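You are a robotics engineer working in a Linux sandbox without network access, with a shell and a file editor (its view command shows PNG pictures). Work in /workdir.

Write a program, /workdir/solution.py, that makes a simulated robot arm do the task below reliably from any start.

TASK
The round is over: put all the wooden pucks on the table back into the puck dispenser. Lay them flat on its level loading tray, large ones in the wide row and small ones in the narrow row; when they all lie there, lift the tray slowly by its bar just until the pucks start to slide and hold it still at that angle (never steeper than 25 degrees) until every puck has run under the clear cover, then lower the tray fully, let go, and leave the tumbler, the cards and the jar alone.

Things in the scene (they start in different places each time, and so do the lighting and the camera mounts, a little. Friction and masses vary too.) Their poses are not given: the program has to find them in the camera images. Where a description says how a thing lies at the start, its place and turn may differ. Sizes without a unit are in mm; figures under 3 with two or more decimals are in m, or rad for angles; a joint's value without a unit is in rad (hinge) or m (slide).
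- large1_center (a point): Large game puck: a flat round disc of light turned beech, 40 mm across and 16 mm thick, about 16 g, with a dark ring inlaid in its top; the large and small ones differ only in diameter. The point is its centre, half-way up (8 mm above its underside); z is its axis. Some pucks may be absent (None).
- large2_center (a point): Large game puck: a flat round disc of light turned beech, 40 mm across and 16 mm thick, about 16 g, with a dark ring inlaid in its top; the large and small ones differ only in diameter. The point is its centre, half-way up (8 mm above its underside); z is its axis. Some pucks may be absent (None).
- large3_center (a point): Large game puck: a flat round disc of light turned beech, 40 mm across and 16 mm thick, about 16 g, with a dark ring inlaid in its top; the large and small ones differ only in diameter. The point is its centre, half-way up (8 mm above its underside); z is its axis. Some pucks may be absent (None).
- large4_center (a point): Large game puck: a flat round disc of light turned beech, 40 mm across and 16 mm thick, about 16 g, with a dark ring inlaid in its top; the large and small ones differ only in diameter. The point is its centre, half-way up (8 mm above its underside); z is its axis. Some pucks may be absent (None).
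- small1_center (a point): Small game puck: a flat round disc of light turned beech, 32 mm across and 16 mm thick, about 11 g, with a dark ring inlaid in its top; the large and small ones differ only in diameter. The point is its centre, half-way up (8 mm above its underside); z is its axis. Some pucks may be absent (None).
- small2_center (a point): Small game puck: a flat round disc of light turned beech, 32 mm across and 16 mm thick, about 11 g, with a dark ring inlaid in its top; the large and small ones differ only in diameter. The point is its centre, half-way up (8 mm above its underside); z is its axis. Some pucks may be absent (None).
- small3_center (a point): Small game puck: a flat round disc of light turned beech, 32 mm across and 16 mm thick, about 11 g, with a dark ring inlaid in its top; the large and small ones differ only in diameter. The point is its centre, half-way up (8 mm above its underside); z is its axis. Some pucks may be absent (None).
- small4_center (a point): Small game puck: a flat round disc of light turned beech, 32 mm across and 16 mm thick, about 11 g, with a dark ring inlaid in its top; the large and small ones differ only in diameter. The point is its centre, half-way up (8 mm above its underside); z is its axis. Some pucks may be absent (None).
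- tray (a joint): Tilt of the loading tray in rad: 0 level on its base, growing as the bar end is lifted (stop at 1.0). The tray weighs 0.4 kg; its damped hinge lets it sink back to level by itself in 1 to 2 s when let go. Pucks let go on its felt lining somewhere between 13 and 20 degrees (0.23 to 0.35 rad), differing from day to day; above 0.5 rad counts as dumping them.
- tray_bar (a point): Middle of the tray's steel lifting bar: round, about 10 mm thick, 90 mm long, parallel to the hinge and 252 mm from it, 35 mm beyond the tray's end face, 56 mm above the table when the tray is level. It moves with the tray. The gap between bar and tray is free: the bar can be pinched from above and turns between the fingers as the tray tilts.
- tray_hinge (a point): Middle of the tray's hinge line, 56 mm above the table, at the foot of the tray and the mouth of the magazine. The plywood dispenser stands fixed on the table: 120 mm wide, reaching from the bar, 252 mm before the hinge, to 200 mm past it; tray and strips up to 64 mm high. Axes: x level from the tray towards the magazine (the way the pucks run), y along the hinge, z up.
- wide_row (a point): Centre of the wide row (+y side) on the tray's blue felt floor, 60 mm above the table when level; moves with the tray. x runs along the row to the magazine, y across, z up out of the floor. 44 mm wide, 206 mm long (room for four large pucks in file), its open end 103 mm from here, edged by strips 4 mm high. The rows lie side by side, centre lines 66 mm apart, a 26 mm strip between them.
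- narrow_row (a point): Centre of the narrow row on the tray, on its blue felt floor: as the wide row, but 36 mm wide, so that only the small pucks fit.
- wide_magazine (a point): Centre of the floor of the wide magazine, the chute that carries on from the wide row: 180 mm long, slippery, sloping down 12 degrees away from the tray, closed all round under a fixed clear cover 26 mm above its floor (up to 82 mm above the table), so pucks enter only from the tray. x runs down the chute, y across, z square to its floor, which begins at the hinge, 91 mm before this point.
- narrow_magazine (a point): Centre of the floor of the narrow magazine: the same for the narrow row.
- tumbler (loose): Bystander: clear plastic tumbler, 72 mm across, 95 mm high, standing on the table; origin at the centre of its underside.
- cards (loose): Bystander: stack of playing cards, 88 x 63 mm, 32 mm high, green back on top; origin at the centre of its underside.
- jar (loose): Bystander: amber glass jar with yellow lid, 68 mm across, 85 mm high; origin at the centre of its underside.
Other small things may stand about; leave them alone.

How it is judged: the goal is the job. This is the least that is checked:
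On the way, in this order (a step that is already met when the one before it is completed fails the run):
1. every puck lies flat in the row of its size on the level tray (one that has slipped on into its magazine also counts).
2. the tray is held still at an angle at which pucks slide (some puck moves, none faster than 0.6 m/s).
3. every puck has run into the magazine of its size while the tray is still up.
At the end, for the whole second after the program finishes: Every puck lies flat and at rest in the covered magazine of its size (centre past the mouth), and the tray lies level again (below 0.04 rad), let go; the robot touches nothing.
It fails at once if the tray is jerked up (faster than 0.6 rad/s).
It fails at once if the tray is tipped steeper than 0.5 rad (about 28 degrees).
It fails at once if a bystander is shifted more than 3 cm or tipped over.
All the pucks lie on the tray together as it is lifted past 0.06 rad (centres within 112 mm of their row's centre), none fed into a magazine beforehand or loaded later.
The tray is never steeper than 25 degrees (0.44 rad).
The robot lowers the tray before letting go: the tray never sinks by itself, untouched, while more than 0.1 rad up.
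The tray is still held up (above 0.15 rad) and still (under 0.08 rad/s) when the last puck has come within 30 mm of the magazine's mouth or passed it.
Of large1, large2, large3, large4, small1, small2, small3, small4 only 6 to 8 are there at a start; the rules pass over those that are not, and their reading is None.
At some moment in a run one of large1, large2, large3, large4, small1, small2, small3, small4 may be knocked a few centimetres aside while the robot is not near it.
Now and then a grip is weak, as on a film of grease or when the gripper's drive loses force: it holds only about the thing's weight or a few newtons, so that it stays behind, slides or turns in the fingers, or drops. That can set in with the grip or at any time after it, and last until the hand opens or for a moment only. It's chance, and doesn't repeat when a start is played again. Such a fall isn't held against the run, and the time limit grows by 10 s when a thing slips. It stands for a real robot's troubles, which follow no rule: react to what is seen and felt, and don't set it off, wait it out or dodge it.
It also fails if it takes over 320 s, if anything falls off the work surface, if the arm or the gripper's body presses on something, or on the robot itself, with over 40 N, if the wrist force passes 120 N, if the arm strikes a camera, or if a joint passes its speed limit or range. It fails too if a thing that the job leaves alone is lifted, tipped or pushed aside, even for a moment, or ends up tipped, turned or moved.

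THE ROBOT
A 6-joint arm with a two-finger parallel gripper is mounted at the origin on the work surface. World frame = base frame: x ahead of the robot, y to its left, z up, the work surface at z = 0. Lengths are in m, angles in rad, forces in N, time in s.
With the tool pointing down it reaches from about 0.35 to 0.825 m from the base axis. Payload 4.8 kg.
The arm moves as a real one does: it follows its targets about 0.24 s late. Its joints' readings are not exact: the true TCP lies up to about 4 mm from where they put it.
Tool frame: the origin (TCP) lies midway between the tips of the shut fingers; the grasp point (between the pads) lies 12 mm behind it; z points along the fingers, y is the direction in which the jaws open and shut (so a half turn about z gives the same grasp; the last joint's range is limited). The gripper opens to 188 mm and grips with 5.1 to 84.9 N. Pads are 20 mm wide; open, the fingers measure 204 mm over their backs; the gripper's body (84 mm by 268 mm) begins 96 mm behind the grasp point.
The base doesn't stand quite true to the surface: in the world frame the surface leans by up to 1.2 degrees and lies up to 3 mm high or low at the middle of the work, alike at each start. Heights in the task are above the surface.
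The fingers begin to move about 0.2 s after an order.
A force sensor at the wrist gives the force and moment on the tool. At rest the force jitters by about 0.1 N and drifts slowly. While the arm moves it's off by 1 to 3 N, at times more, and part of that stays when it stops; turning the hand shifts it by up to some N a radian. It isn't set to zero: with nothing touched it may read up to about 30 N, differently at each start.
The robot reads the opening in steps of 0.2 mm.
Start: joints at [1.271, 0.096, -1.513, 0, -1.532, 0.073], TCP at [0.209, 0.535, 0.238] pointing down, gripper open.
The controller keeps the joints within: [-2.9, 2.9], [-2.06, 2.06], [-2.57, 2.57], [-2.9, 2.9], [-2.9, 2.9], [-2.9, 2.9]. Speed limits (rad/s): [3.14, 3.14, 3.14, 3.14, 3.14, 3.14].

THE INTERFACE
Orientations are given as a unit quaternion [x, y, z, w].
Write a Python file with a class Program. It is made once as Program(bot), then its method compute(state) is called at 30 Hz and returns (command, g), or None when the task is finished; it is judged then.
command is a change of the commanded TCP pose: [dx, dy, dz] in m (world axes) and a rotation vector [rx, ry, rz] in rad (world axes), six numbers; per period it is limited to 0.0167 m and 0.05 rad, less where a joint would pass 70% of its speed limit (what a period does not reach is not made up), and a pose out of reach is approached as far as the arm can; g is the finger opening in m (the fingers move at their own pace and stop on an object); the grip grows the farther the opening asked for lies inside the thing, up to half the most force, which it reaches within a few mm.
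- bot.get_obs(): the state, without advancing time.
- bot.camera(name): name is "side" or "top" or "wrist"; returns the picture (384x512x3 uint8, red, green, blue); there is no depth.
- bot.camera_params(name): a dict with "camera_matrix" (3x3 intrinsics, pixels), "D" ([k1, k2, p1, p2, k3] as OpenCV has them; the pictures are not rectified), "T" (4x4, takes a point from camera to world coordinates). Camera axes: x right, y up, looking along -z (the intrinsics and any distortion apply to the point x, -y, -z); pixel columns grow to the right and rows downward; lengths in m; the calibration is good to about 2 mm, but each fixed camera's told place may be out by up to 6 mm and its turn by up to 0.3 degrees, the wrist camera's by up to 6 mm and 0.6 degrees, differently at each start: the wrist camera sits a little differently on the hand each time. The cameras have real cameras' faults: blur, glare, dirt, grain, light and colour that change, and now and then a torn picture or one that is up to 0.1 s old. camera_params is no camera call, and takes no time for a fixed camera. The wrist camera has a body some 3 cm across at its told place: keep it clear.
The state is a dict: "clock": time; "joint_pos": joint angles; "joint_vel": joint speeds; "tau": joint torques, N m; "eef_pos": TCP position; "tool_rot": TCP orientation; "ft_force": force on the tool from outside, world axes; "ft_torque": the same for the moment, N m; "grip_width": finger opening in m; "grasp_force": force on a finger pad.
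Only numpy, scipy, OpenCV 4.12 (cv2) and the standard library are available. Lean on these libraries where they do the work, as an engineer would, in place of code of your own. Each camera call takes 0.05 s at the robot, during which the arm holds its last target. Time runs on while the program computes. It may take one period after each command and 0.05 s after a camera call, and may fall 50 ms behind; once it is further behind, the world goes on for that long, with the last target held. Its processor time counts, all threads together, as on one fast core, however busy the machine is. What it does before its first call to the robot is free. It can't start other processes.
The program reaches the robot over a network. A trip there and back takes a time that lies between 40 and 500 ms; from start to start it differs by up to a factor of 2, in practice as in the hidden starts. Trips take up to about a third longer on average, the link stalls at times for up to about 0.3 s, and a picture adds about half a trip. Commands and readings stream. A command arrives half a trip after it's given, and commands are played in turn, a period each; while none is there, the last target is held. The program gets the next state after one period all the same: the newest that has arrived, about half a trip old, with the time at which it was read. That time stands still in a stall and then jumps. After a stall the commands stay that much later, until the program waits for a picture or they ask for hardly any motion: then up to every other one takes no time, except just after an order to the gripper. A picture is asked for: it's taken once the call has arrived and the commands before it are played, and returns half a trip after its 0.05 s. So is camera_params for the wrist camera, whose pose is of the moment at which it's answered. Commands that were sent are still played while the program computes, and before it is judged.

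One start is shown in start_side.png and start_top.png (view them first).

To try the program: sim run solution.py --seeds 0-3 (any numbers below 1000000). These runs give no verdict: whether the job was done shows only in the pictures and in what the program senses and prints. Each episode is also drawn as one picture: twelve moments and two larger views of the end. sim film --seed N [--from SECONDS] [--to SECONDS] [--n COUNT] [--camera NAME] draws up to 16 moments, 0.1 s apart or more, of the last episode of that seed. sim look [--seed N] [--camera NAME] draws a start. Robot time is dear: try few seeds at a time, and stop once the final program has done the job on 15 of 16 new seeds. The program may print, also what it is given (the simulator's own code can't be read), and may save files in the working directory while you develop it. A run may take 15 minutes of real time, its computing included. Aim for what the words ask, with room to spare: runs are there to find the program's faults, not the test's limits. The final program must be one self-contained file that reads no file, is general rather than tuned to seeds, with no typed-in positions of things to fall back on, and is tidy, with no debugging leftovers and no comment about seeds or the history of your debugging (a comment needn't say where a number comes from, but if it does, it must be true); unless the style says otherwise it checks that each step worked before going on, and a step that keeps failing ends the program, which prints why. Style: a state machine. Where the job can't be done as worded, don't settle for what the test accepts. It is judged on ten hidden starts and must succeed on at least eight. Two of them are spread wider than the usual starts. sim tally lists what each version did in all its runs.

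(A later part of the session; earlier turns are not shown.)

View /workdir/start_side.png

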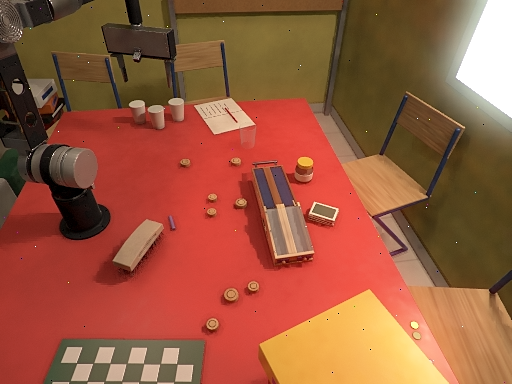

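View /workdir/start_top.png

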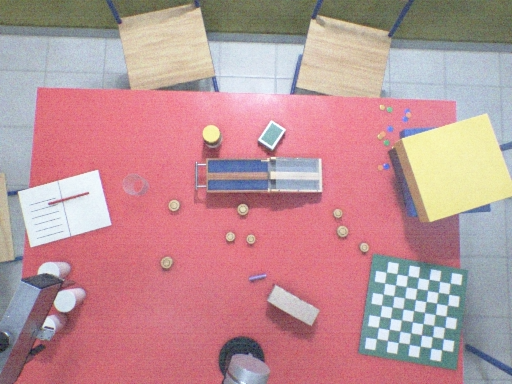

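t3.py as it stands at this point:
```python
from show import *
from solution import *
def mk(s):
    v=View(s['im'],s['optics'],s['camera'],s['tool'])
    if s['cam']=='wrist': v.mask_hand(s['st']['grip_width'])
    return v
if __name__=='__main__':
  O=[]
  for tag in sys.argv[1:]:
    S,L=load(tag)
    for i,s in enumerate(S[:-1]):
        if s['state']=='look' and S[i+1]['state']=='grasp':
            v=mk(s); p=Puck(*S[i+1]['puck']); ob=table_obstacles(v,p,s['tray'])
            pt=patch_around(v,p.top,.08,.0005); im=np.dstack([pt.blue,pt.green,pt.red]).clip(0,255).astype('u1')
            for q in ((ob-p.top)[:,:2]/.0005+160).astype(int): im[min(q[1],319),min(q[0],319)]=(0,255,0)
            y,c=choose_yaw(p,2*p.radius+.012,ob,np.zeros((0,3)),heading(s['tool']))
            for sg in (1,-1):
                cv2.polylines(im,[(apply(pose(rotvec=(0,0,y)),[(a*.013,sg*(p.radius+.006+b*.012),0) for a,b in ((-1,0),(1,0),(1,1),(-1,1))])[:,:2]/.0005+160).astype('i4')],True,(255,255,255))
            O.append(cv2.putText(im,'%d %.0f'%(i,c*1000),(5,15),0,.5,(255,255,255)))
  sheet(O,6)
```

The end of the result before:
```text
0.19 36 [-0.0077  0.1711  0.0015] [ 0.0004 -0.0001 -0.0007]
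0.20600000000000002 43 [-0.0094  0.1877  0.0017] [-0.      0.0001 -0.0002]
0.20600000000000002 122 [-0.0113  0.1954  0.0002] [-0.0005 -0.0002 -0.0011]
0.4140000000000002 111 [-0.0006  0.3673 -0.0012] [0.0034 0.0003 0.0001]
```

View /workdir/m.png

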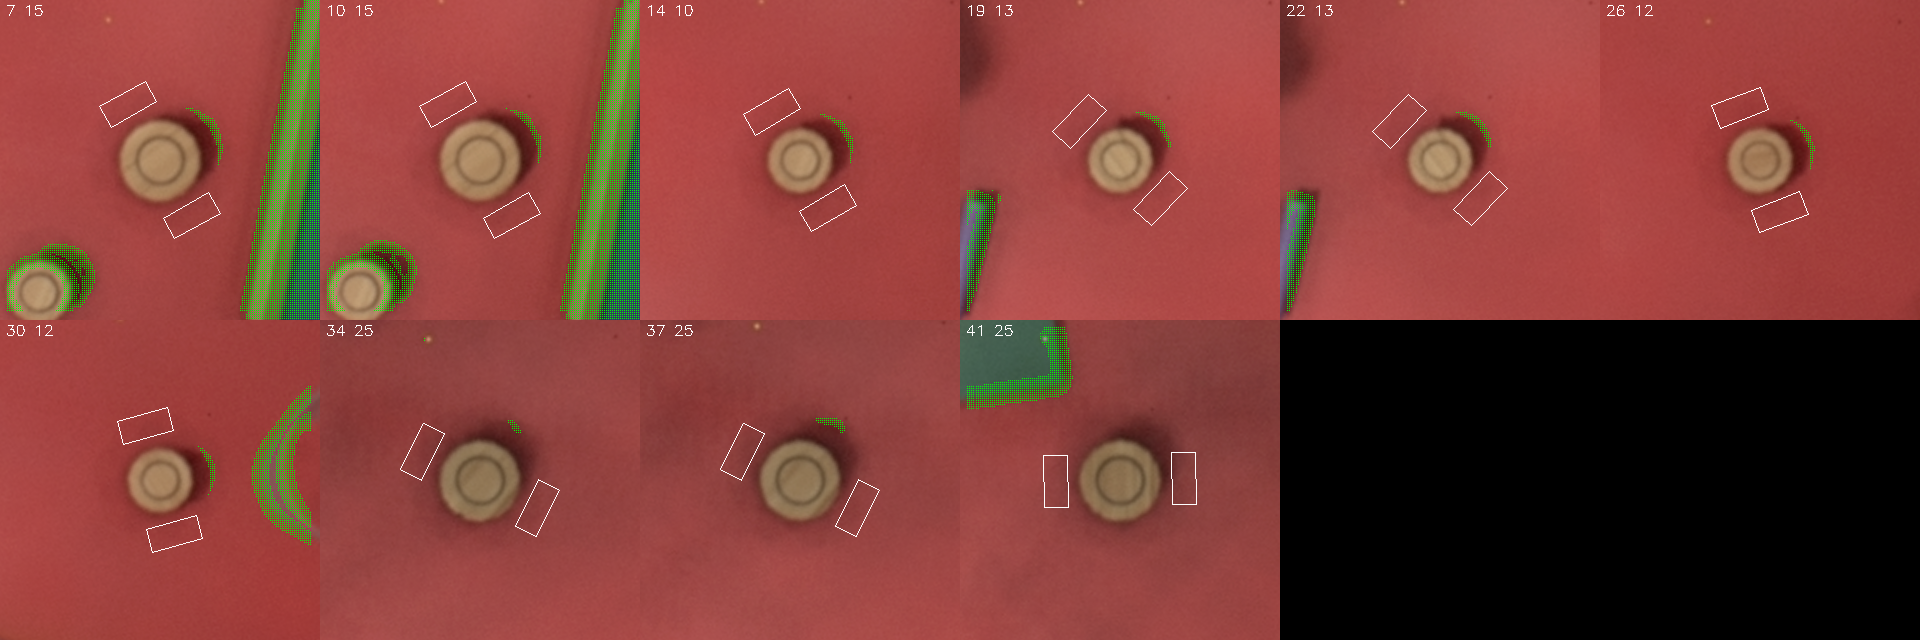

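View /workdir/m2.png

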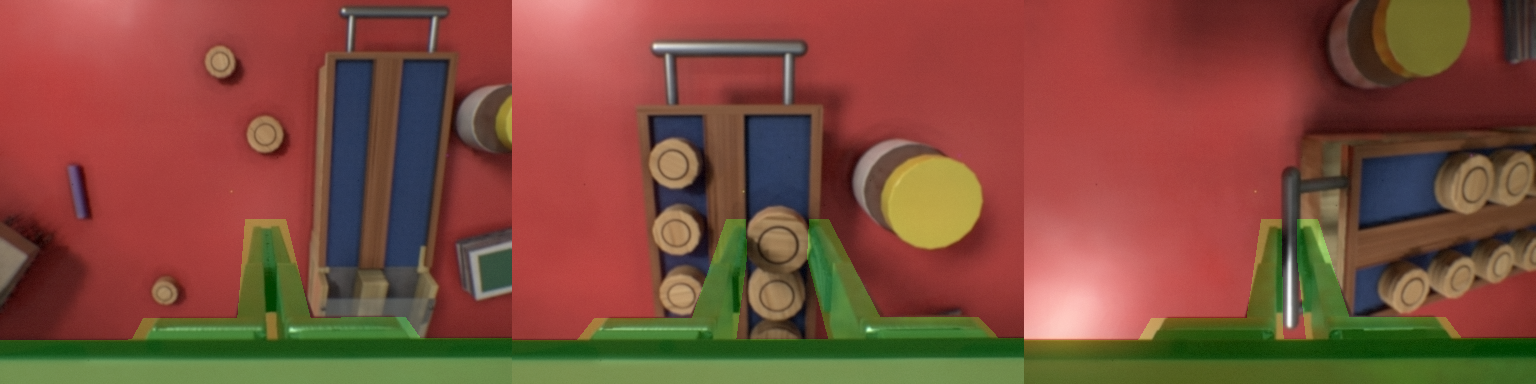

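```bash
cd /workdir; python3 -c "
from t3 import *
S,L=load()
O=[]
for i in (55,57,63,80,94):
  s=S[i];v=mk(s); b=local(s['tray'],apply(s['tool'],(0,0,-.02)));print(s['tilt'],b,np.hypot(b[0],b[2]),np.arctan2(b[2],-b[0]))
  g=tilted(s['tray'],s['tilt']-.01)
  for sg in [(.001,.001,.0005,.003,.02,.003),(.002,.002,.005,.01,.03,.003)]:
    t,_,n=fit_tray([measure_edges(v,g,.005)],g,s['mount'],sg);print('   ',n,Rot.from_matrix((np.linalg.inv(s['tray'])@t)[:3,:3]).as_rotvec(),local(s['tray'],t[:3,3]),local(s['tool'],apply(t,(BAR_X,0,0))))
  if i in(63,94):
    pt=Patch(v,g,(-.28,.03),(-.075,.075),STRIP_Z,.00025); im=np.dstack([pt.blue,pt.green,pt.red]).clip(0,255).astype('u1')
    for y in (.053,.009,-.017,-.053): im[int((y+.075)/.00025),::3]=255
    for x in (BAR_X,FELT_START,0): im[::3,int((x+.28)/.00025)]=255
    O.append(im)
sheet(O,1)
"
```

View /workdir/m.png

```text
0.19 [-0.2487  0.0001  0.0449] 0.25271969673842287 0.17874194295176274
    36 [-0.0025  0.1703  0.0026] [ 0.0002  0.0004 -0.    ] [-0.0004  0.     -0.0177]
    36 [-0.0077  0.1711  0.0015] [ 0.0004 -0.0001 -0.0007] [-0.0004  0.0002 -0.0172]
0.20600000000000002 [-0.2481  0.0002  0.0489] 0.2528855492768112 0.1946297226162362
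    43 [-0.0039  0.1869  0.0023] [-0.0001  0.0004  0.0002] [-0.0003 -0.0001 -0.0181]
    43 [-0.0094  0.1877  0.0017] [-0.      0.0001 -0.0002] [-0.0003 -0.     -0.0179]
0.20600000000000002 [-0.248   0.0002  0.0495] 0.2528806035708822 0.19692549520669694
    122 [-0.004   0.191   0.0015] [-0.0002  0.0002 -0.0002] [-0.0002 -0.0001 -0.0181]
    122 [-0.0113  0.1954  0.0002] [-0.0005 -0.0002 -0.0011] [-0.0001 -0.0001 -0.0183]
0.3020000000000001 [-0.2438  0.0003  0.0685] 0.2532718669012399 0.2737956233545388
    128 [-0.0007  0.2696 -0.0013] [ 0.0002  0.0001 -0.0004] [ 0.0001  0.0006 -0.018 ]
    128 [-0.0023  0.2716 -0.0019] [ 0.     -0.0001 -0.0008] [ 0.0001  0.0006 -0.0181]
0.4140000000000002 [-0.2352  0.0006  0.0951] 0.25374231387272783 0.3843575231102904
    111 [-0.0015  0.3742 -0.0034] [ 0.0024  0.0001 -0.0005] [ 0.0004  0.0019 -0.0158]
    111 [-0.0006  0.3673 -0.0012] [0.0034 0.0003 0.0001] [ 0.0001  0.002  -0.0146]
```

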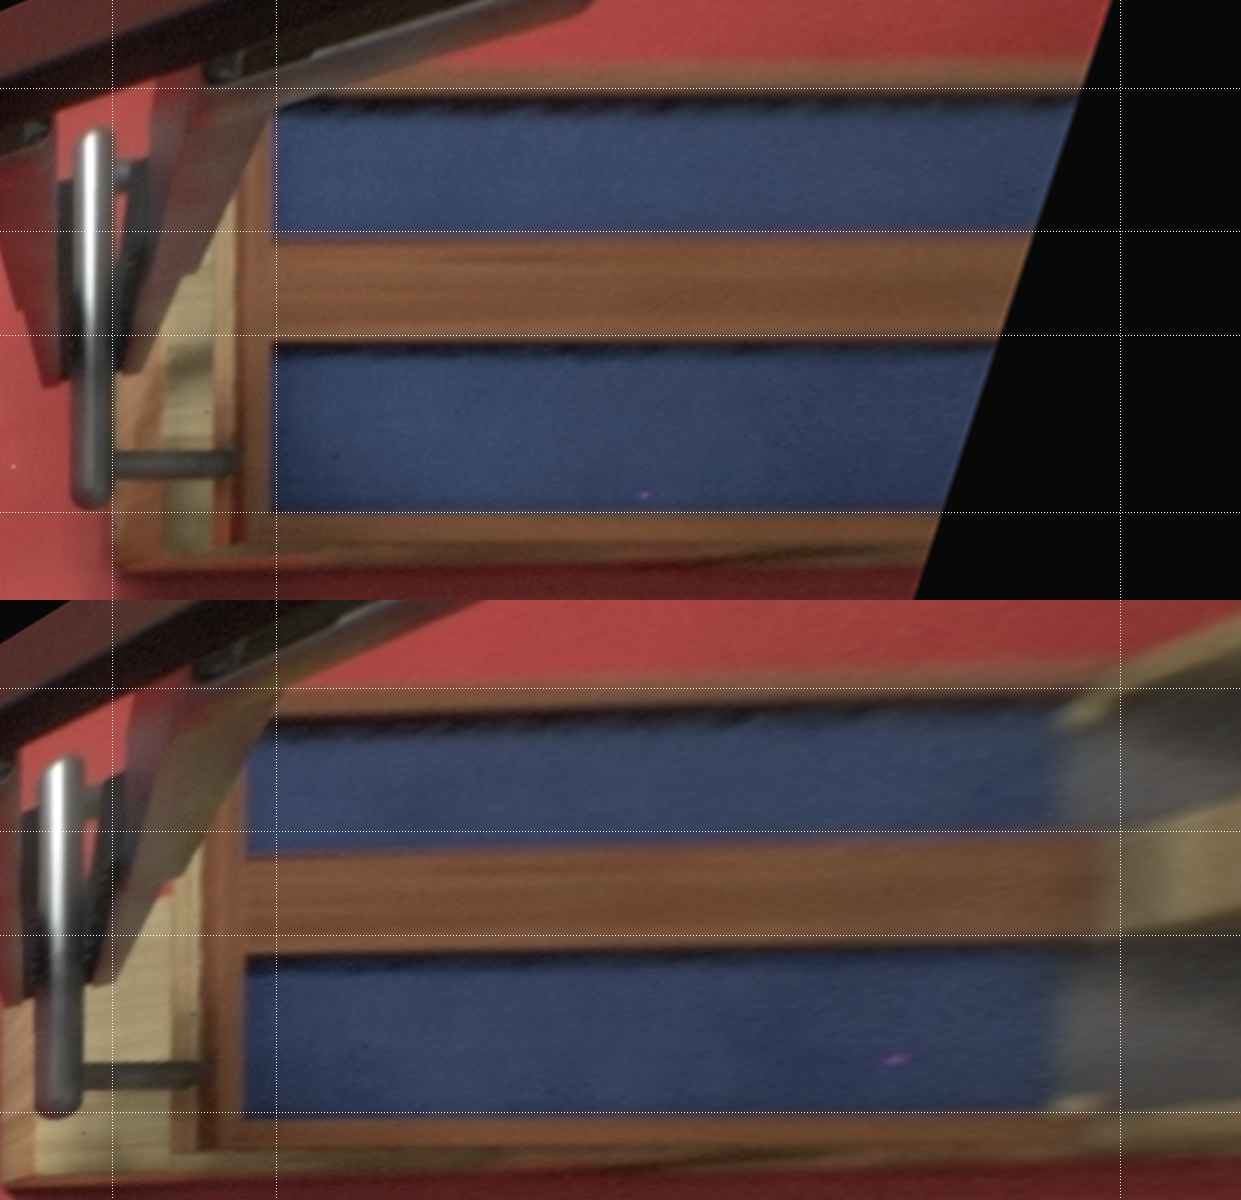

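```bash
cd /workdir; python3 -c "
from t3 import *
S,L=load()
t0=0
for i,(n,st,p,g,t) in enumerate(L[:-12]):
  if st['clock']>191 and st['clock']>t0+.55:
    t0=st['clock']; print(n,'%.1f %.3f'%(t0,t),((L[i+9][1]['eef_pos']-p)*1000).round(1),st['ft_force'].round(1),st['ft_torque'].round(2),st['joint_pos'].round(3),round(st['grasp_force'],1),st['grip_width'])
"
```

```text
grip_bar 191.0 0.000 [-0.1  0.1  0.8] [  2.1 -14.8  -6.7] [-0.09  0.09 -0.24] [ 0.376  0.252 -1.553 -0.    -1.335  0.196] 0.0 0.032072
grip_bar 191.6 0.000 [-0.  -0.   3.5] [  1.4 -15.   -6.7] [-0.08  0.09 -0.24] [ 0.377  0.27  -1.582 -0.    -1.29   0.196] 0.0 0.032072
grip_bar 192.2 0.000 [-0.2  0.1  2.3] [  1.6 -14.9  -6.8] [-0.09  0.1  -0.23] [ 0.377  0.304 -1.621  0.    -1.216  0.196] 0.0 0.032072
grip_bar 192.7 0.000 [-0.1  0.1 -0. ] [  1.5 -15.1  -6.6] [-0.08  0.1  -0.24] [ 0.377  0.322 -1.637  0.    -1.182  0.195] 0.0 0.032072
grip_bar 193.3 0.000 [ 0.  -0.5 -0.5] [  3.1 -17.6  -6.7] [-0.65 -0.12 -0.25] [ 0.377  0.323 -1.637 -0.001 -1.181  0.195] 42.4 0.010339000000000001
lift 193.9 0.012 [-0.1 -0.2 -2.5] [  2.4 -17.1  -7.8] [-0.5  -0.03 -0.25] [ 0.378  0.323 -1.638 -0.002 -1.181  0.198] 42.4 0.010339000000000001
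lift 194.4 0.049 [-0.1  0.1 -5.2] [  7.7 -16.5 -10.8] [ 0.06 -1.14 -0.21] [ 0.395  0.323 -1.635 -0.034 -1.19   0.226] 42.4 0.010339000000000001
lift 195.0 0.098 [-0.1  0.6 -6.1] [  9.  -16.1 -12.6] [ 0.31 -1.28 -0.16] [ 0.423  0.323 -1.624 -0.088 -1.217  0.274] 42.5 0.010339000000000001
lift 195.6 0.146 [-0.1  1.1 -4.9] [  8.8 -15.2 -11.4] [ 0.57 -1.22 -0.06] [ 0.455  0.323 -1.61  -0.15  -1.252  0.325] 42.4 0.010339000000000001
lift 196.1 0.180 [-0.   1.4 -3.7] [  8.1 -15.5 -13.2] [ 0.57 -1.07 -0.02] [ 0.483  0.323 -1.596 -0.204 -1.287  0.367] 42.4 0.010339000000000001
lift 196.7 0.190 [ 0.   1.3 -2.8] [  7.6 -15.  -11.2] [ 0.84 -1.    0.03] [ 0.499  0.327 -1.588 -0.236 -1.309  0.391] 42.4 0.010339000000000001
lift 197.4 0.190 [ 0.   1.3 -2.5] [  8.1 -15.3 -11.2] [ 0.9  -1.01  0.04] [ 0.501  0.327 -1.587 -0.24  -1.311  0.393] 42.4 0.010339000000000001
lift 197.9 0.198 [-0.   1.4 -2.8] [  8.  -14.9 -10.9] [ 0.91 -0.99  0.05] [ 0.504  0.328 -1.585 -0.246 -1.315  0.397] 42.4 0.010339000000000001
lift 198.5 0.198 [ 0.   1.4 -2.6] [  8.  -14.9 -11. ] [ 0.94 -0.99  0.05] [ 0.506  0.328 -1.584 -0.249 -1.317  0.4  ] 42.4 0.010339000000000001
lift 199.1 0.206 [-0.   1.5 -2.8] [  8.2 -15.  -11.2] [ 0.97 -1.    0.06] [ 0.509  0.329 -1.582 -0.255 -1.322  0.404] 42.4 0.010339000000000001
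hold 199.7 0.206 [ 0.   1.5 -2.6] [  8.  -15.  -10.8] [ 0.95 -0.97  0.06] [ 0.51   0.329 -1.581 -0.258 -1.324  0.406] 42.4 0.010339000000000001
hold 200.4 0.206 [-0.   1.4 -2.1] [  8.  -14.7 -11. ] [ 0.95 -0.97  0.07] [ 0.51   0.329 -1.581 -0.258 -1.324  0.406] 42.4 0.010339000000000001
hold 201.0 0.206 [-0.   1.4 -2.1] [  7. -14.  -9.] [ 0.61 -0.89  0.05] [ 0.511  0.329 -1.581 -0.259 -1.325  0.406] 42.5 0.010339000000000001
hold 201.6 0.206 [-0.   1.4 -2.1] [  7.  -13.8  -8.8] [ 0.65 -0.93  0.06] [ 0.511  0.329 -1.581 -0.259 -1.325  0.406] 42.5 0.010339000000000001
hold 202.1 0.206 [-0.   1.4 -2.1] [  7.4 -13.8  -8.7] [ 0.64 -0.93  0.07] [ 0.511  0.329 -1.581 -0.259 -1.325  0.406] 42.5 0.010339000000000001
hold 202.7 0.206 [-0.   1.4 -2.1] [  7.  -14.   -8.6] [ 0.63 -0.93  0.05] [ 0.511  0.329 -1.581 -0.259 -1.325  0.406] 42.5 0.010339000000000001
hold 203.3 0.206 [-0.   1.4 -2.1] [  7.3 -13.7  -8.6] [ 0.63 -0.94  0.07] [ 0.511  0.329 -1.581 -0.259 -1.325  0.406] 42.5 0.010339000000000001
lift 204.0 0.206 [ 0.   1.3 -1.8] [  7.2 -13.8  -8.8] [ 0.64 -0.93  0.06] [ 0.511  0.329 -1.581 -0.259 -1.325  0.406] 42.5 0.010339000000000001
lift 204.6 0.214 [-0.   1.4 -2.1] [  6.9 -14.2  -9.4] [ 0.68 -0.88  0.06] [ 0.514  0.329 -1.579 -0.265 -1.33   0.41 ] 42.5 0.010339000000000001
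lift 205.2 0.214 [ 0.   1.4 -1.9] [  7.3 -14.   -9.7] [ 0.77 -0.89  0.07] [ 0.515  0.33  -1.578 -0.268 -1.332  0.412] 42.5 0.010339000000000001
lift 205.7 0.222 [-0.   1.6 -2.4] [  7.3 -14.5  -9.9] [ 0.86 -0.91  0.1 ] [ 0.518  0.331 -1.577 -0.274 -1.336  0.416] 42.5 0.010339000000000001
lift 206.3 0.222 [ 0.   1.5 -2.2] [  7.1 -14.3 -10.2] [ 0.92 -0.9   0.09] [ 0.519  0.332 -1.576 -0.277 -1.338  0.418] 42.5 0.010339000000000001
lift 206.9 0.230 [-0.   1.7 -2.6] [  7.1 -14.7 -10.3] [ 1.02 -0.93  0.12] [ 0.522  0.332 -1.574 -0.282 -1.342  0.422] 42.5 0.010339000000000001
lift 207.5 0.230 [-0.   1.7 -2.5] [  7.5 -14.5 -10.6] [ 1.08 -0.92  0.13] [ 0.524  0.333 -1.573 -0.286 -1.344  0.424] 42.4 0.010339000000000001
lift 208.1 0.238 [-0.1  1.9 -3.5] [  8.2 -14.6 -10.8] [ 1.12 -0.96  0.15] [ 0.524  0.333 -1.572 -0.286 -1.346  0.424] 42.4 0.010339000000000001
lift 208.7 0.238 [-0.   1.9 -3.4] [  8.2 -14.5 -10.6] [ 1.12 -1.01  0.18] [ 0.524  0.333 -1.572 -0.287 -1.347  0.424] 42.5 0.010339000000000001
lift 209.3 0.246 [-0.1  2.1 -4.5] [  8.3 -14.8 -10.4] [ 1.04 -1.12  0.18] [ 0.524  0.333 -1.57  -0.287 -1.349  0.423] 42.4 0.010339000000000001
lift 209.8 0.247 [-0.1  2.2 -4.5] [  8.6 -14.9 -10.6] [ 1.03 -1.16  0.19] [ 0.524  0.333 -1.57  -0.287 -1.35   0.423] 42.5 0.010339000000000001
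lift 210.4 0.254 [-0.2  2.4 -5.5] [  8.9 -14.7 -10.4] [ 1.06 -1.23  0.19] [ 0.524  0.333 -1.569 -0.287 -1.351  0.422] 42.5 0.010339000000000001
lift 211.0 0.255 [-0.2  2.4 -5.5] [  9.3 -14.8 -10.7] [ 1.03 -1.28  0.19] [ 0.524  0.333 -1.568 -0.287 -1.352  0.422] 42.5 0.010339000000000001
lift 211.6 0.262 [-0.2  2.7 -6.4] [  9.5 -14.6 -10.9] [ 1.1  -1.33  0.21] [ 0.524  0.333 -1.567 -0.287 -1.354  0.421] 42.5 0.010339000000000001
lift 212.1 0.263 [-0.2  2.7 -6.5] [  9.3 -15.  -10.4] [ 1.01 -1.37  0.2 ] [ 0.524  0.333 -1.567 -0.287 -1.355  0.42 ] 42.5 0.010339000000000001
lift 212.7 0.270 [-0.2  2.9 -6.7] [  9.6 -15.8 -11.2] [ 0.98 -1.42  0.2 ] [ 0.524  0.332 -1.566 -0.288 -1.357  0.419] 42.5 0.010339000000000001
lift 213.3 0.271 [-0.2  2.8 -6.6] [ 10.3 -16.1 -10.9] [ 0.87 -1.51  0.24] [ 0.524  0.332 -1.565 -0.288 -1.358  0.419] 42.5 0.010339000000000001
lift 213.9 0.278 [-0.2  2.9 -6.6] [ 10.4 -16.3 -11.3] [ 0.79 -1.51  0.22] [ 0.524  0.33  -1.564 -0.289 -1.36   0.418] 42.5 0.010339000000000001
lift 214.4 0.278 [-0.2  2.9 -6.5] [ 10.5 -16.2 -11. ] [ 0.76 -1.55  0.22] [ 0.523  0.33  -1.564 -0.289 -1.361  0.417] 42.5 0.010339000000000001
lift 215.0 0.286 [-0.2  3.  -6.6] [ 10.6 -16.8 -11.2] [ 0.65 -1.58  0.21] [ 0.523  0.329 -1.563 -0.289 -1.363  0.416] 42.5 0.010339000000000001
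lift 215.6 0.286 [-0.2  3.  -6.4] [ 11.  -17.4 -11.1] [ 0.56 -1.63  0.22] [ 0.523  0.328 -1.562 -0.29  -1.364  0.416] 42.5 0.010339000000000001
lift 216.1 0.294 [-0.2  3.1 -6.5] [ 10.  -16.4 -11.2] [ 0.82 -1.49  0.2 ] [ 0.523  0.327 -1.561 -0.289 -1.366  0.414] 42.5 0.010339000000000001
lift 216.7 0.294 [-0.2  3.1 -6.4] [  9.9 -16.1 -10.9] [ 0.78 -1.49  0.19] [ 0.523  0.326 -1.561 -0.289 -1.367  0.414] 42.5 0.010339000000000001
lift 217.3 0.302 [-0.2  3.2 -6.6] [ 10.2 -15.8 -11.3] [ 0.86 -1.47  0.19] [ 0.522  0.325 -1.56  -0.289 -1.369  0.413] 42.5 0.010339000000000001
lift 217.9 0.302 [-0.2  3.1 -6.4] [ 10.1 -15.6 -11.1] [ 0.88 -1.46  0.2 ] [ 0.522  0.324 -1.559 -0.289 -1.37   0.412] 42.5 0.010339000000000001
lift 218.5 0.310 [-0.2  3.3 -6.5] [ 10.1 -15.8 -11.2] [ 0.9  -1.44  0.18] [ 0.521  0.323 -1.558 -0.289 -1.372  0.411] 42.5 0.010339000000000001
lift 219.1 0.311 [-0.2  3.3 -6.4] [ 10.  -15.8 -10.7] [ 0.92 -1.44  0.17] [ 0.521  0.323 -1.558 -0.289 -1.373  0.41 ] 42.5 0.010339000000000001
lift 219.6 0.318 [-0.2  3.4 -6.5] [  9.9 -15.1 -10.7] [ 0.94 -1.4   0.17] [ 0.521  0.321 -1.557 -0.289 -1.375  0.409] 42.5 0.010339000000000001
lift 220.2 0.319 [-0.2  3.3 -6.4] [  9.9 -15.2 -10.5] [ 0.94 -1.4   0.17] [ 0.52   0.321 -1.556 -0.289 -1.376  0.409] 42.5 0.010339000000000001
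lift 220.8 0.326 [-0.2  3.5 -6.5] [  9.3 -14.8  -9.9] [ 1.05 -1.35  0.15] [ 0.52   0.319 -1.555 -0.289 -1.378  0.407] 42.5 0.010339000000000001
lift 221.3 0.326 [-0.1  3.4 -6.3] [  9.3 -15.  -10.6] [ 0.98 -1.37  0.16] [ 0.52   0.319 -1.555 -0.289 -1.379  0.407] 42.5 0.010339000000000001
lift 221.9 0.334 [-0.2  3.6 -6.5] [  9.6 -14.8 -10.7] [ 1.08 -1.35  0.16] [ 0.519  0.318 -1.554 -0.289 -1.381  0.406] 42.5 0.010339000000000001
lift 222.5 0.334 [-0.1  3.5 -6.3] [  9.6 -14.8 -10.8] [ 1.1  -1.33  0.15] [ 0.519  0.317 -1.553 -0.289 -1.382  0.405] 42.5 0.010339000000000001
lift 223.0 0.342 [-0.1  3.7 -6.5] [  9.2 -14.6 -10.9] [ 1.12 -1.32  0.14] [ 0.518  0.316 -1.552 -0.289 -1.384  0.404] 42.5 0.010339000000000001
lift 223.6 0.342 [-0.1  3.6 -6.3] [  9.1 -14.3 -10.9] [ 1.12 -1.29  0.15] [ 0.518  0.315 -1.552 -0.289 -1.385  0.403] 42.5 0.010339000000000001
lift 224.2 0.350 [-0.1  3.7 -6.5] [  9.4 -14.1 -10.8] [ 1.14 -1.29  0.14] [ 0.517  0.314 -1.551 -0.289 -1.386  0.402] 42.5 0.010339000000000001
lift 224.8 0.350 [-0.1  3.7 -6.3] [  9.  -14.1 -10.7] [ 1.15 -1.28  0.15] [ 0.517  0.314 -1.55  -0.289 -1.387  0.401] 42.5 0.010339000000000001
lift 225.4 0.358 [-0.1  3.8 -6.4] [  9.1 -14.  -11.1] [ 1.24 -1.27  0.13] [ 0.517  0.313 -1.549 -0.289 -1.389  0.4  ] 42.5 0.010339000000000001
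lift 225.9 0.358 [-0.1  3.8 -6.3] [  8.9 -14.  -10.2] [ 1.18 -1.26  0.13] [ 0.516  0.312 -1.548 -0.289 -1.39   0.4  ] 42.5 0.010339000000000001
lift 226.5 0.366 [-0.1  3.9 -6.4] [  9.  -13.6 -10.6] [ 1.27 -1.23  0.13] [ 0.516  0.311 -1.548 -0.289 -1.392  0.398] 42.5 0.010339000000000001
lift 227.1 0.366 [-0.1  3.9 -6.3] [  8.7 -14.  -10.7] [ 1.15 -1.27  0.14] [ 0.515  0.31  -1.547 -0.289 -1.393  0.398] 42.5 0.010339000000000001
lift 227.7 0.374 [-0.1  4.  -6.4] [  8.6 -13.9 -10.3] [ 1.31 -1.21  0.12] [ 0.515  0.309 -1.546 -0.289 -1.395  0.396] 42.5 0.010339000000000001
lift 228.3 0.375 [-0.1  4.  -6.4] [  8.5 -13.8 -10.4] [ 1.32 -1.19  0.12] [ 0.514  0.308 -1.545 -0.289 -1.396  0.396] 42.5 0.010339000000000001
lift 228.8 0.382 [-0.1  4.1 -6.4] [  8.2 -13.4 -10.3] [ 1.33 -1.18  0.11] [ 0.514  0.307 -1.544 -0.289 -1.398  0.394] 42.5 0.010339000000000001
lift 229.4 0.382 [-0.1  4.1 -6.3] [  8.2 -13.7 -10.3] [ 1.36 -1.17  0.12] [ 0.513  0.307 -1.544 -0.289 -1.399  0.394] 42.5 0.010339000000000001
lift 230.0 0.390 [-0.1  4.2 -6.3] [  8.6 -12.9 -10.4] [ 1.36 -1.15  0.11] [ 0.513  0.305 -1.543 -0.288 -1.401  0.393] 42.5 0.010339000000000001
lift 230.6 0.390 [-0.1  4.2 -6.2] [  8.3 -13.1 -10.2] [ 1.38 -1.14  0.11] [ 0.513  0.305 -1.542 -0.289 -1.402  0.392] 42.5 0.010339000000000001
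lift 231.2 0.398 [-0.1  4.3 -6.3] [  8.2 -12.1 -10.6] [ 1.38 -1.11  0.08] [ 0.512  0.304 -1.541 -0.288 -1.403  0.391] 42.5 0.010339000000000001
lift 231.8 0.398 [-0.1  4.3 -6.2] [  8.1 -12.8 -10. ] [ 1.41 -1.11  0.08] [ 0.511  0.303 -1.541 -0.288 -1.404  0.39 ] 42.5 0.010339000000000001
lift 232.3 0.406 [-0.1  4.4 -6.3] [  7.8 -12.8 -10.7] [ 1.49 -1.09  0.08] [ 0.511  0.302 -1.54  -0.288 -1.406  0.389] 42.5 0.010339000000000001
lift 232.9 0.406 [-0.1  4.3 -6.1] [  7.5 -13.1  -9.9] [ 1.44 -1.09  0.08] [ 0.51   0.301 -1.539 -0.288 -1.407  0.388] 42.5 0.010339000000000001
lift 233.5 0.414 [-0.1  4.5 -6.3] [  7.7 -12.5 -10.3] [ 1.54 -1.07  0.08] [ 0.51   0.3   -1.538 -0.288 -1.409  0.387] 42.5 0.010339000000000001
lower 234.1 0.414 [-0.1  4.4 -6.2] [  7.9 -12.3 -10.4] [ 1.55 -1.05  0.08] [ 0.509  0.3   -1.538 -0.288 -1.41   0.386] 42.5 0.010339000000000001
lower 234.6 0.385 [0.4 1.9 0.2] [  7.8 -12.5 -10.2] [ 1.54 -1.05  0.11] [ 0.509  0.3   -1.538 -0.288 -1.41   0.386] 42.5 0.010339000000000001
lower 235.2 0.322 [0.3 1.4 1. ] [  5.4 -12.7  -8.1] [ 1.14 -0.51  0.01] [ 0.512  0.303 -1.544 -0.288 -1.4    0.396] 42.5 0.010339000000000001
lower 235.8 0.241 [0.1 1.  1.7] [  5.9 -12.5  -5.5] [ 0.42 -0.83  0.06] [ 0.52   0.319 -1.558 -0.289 -1.374  0.412] 42.5 0.010339000000000001
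lower 236.3 0.158 [-0.1  0.5 -1.3] [  6.1 -12.7  -4.6] [ 0.2  -0.97  0.02] [ 0.512  0.33  -1.578 -0.261 -1.331  0.405] 42.5 0.010339000000000001
lower 236.9 0.090 [-0.2  0.  -3. ] [  7.2 -13.2  -5.5] [ 0.21 -1.33 -0.05] [ 0.467  0.328 -1.601 -0.171 -1.269  0.34 ] 42.5 0.010339000000000001
lower 237.5 0.052 [-0.2 -0.2 -3.5] [  7.9 -13.4  -6.5] [ 0.13 -1.31 -0.16] [ 0.429  0.326 -1.618 -0.098 -1.226  0.282] 42.5 0.010339000000000001
lower 238.0 0.049 [-0.2 -0.2 -4.1] [  7.4 -12.7  -7. ] [ 0.06 -1.29 -0.2 ] [ 0.413  0.326 -1.625 -0.068 -1.21   0.256] 42.5 0.010339000000000001
lower 238.6 0.042 [-0.2 -0.2 -3.9] [  7.6 -12.9  -6.6] [ 0.01 -1.27 -0.22] [ 0.411  0.326 -1.626 -0.065 -1.208  0.253] 42.5 0.010339000000000001
lower 239.2 0.024 [-0.2 -0.4 -3. ] [  7.1 -13.1  -7.4] [-0.05 -1.22 -0.24] [ 0.403  0.326 -1.629 -0.049 -1.201  0.239] 42.5 0.010339000000000001
lower 239.7 0.005 [-0.2 -0.4 -1.4] [  6.9 -13.1  -6.7] [-0.06 -1.12 -0.25] [ 0.389  0.326 -1.634 -0.023 -1.189  0.217] 42.5 0.010339000000000001
lower 240.3 -0.002 [-0.2 -0.4  0.1] [  1.4 -14.2   5.8] [-0.29 -0.01 -0.29] [ 0.378  0.325 -1.635 -0.003 -1.184  0.198] 42.5 0.010339000000000001
let_go 240.9 -0.002 [-0.9 -2.2 -3.2] [  1.6 -15.5  -6.8] [-0.1   0.09 -0.25] [ 0.376  0.326 -1.64   0.002 -1.19   0.195] 0.0 0.02954
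let_go 241.4 -0.002 [-0.9 -0.5 -6.1] [  1.6 -15.   -7.5] [-0.09  0.09 -0.25] [ 0.375  0.321 -1.641  0.002 -1.183  0.195] 0.0 0.032072
let_go 242.0 -0.002 [-1.  2. -2.] [  1.9 -15.1  -6.8] [-0.08  0.09 -0.25] [ 0.377  0.268 -1.575 -0.    -1.298  0.195] 0.0 0.032072
let_go 242.6 -0.002 [ 5.5 11.7 -6.1] [  2.2 -14.   -7. ] [-0.08  0.09 -0.25] [ 0.29   0.168 -1.568 -0.    -1.398  0.103] 0.0 0.032072
let_go 243.1 -0.002 [-0.1  0.1 -0.7] [  1.5 -15.1  -6.9] [-0.1   0.11 -0.25] [ 0.157  0.059 -1.59  -0.002 -1.494 -0.025] 0.0 0.032072
```

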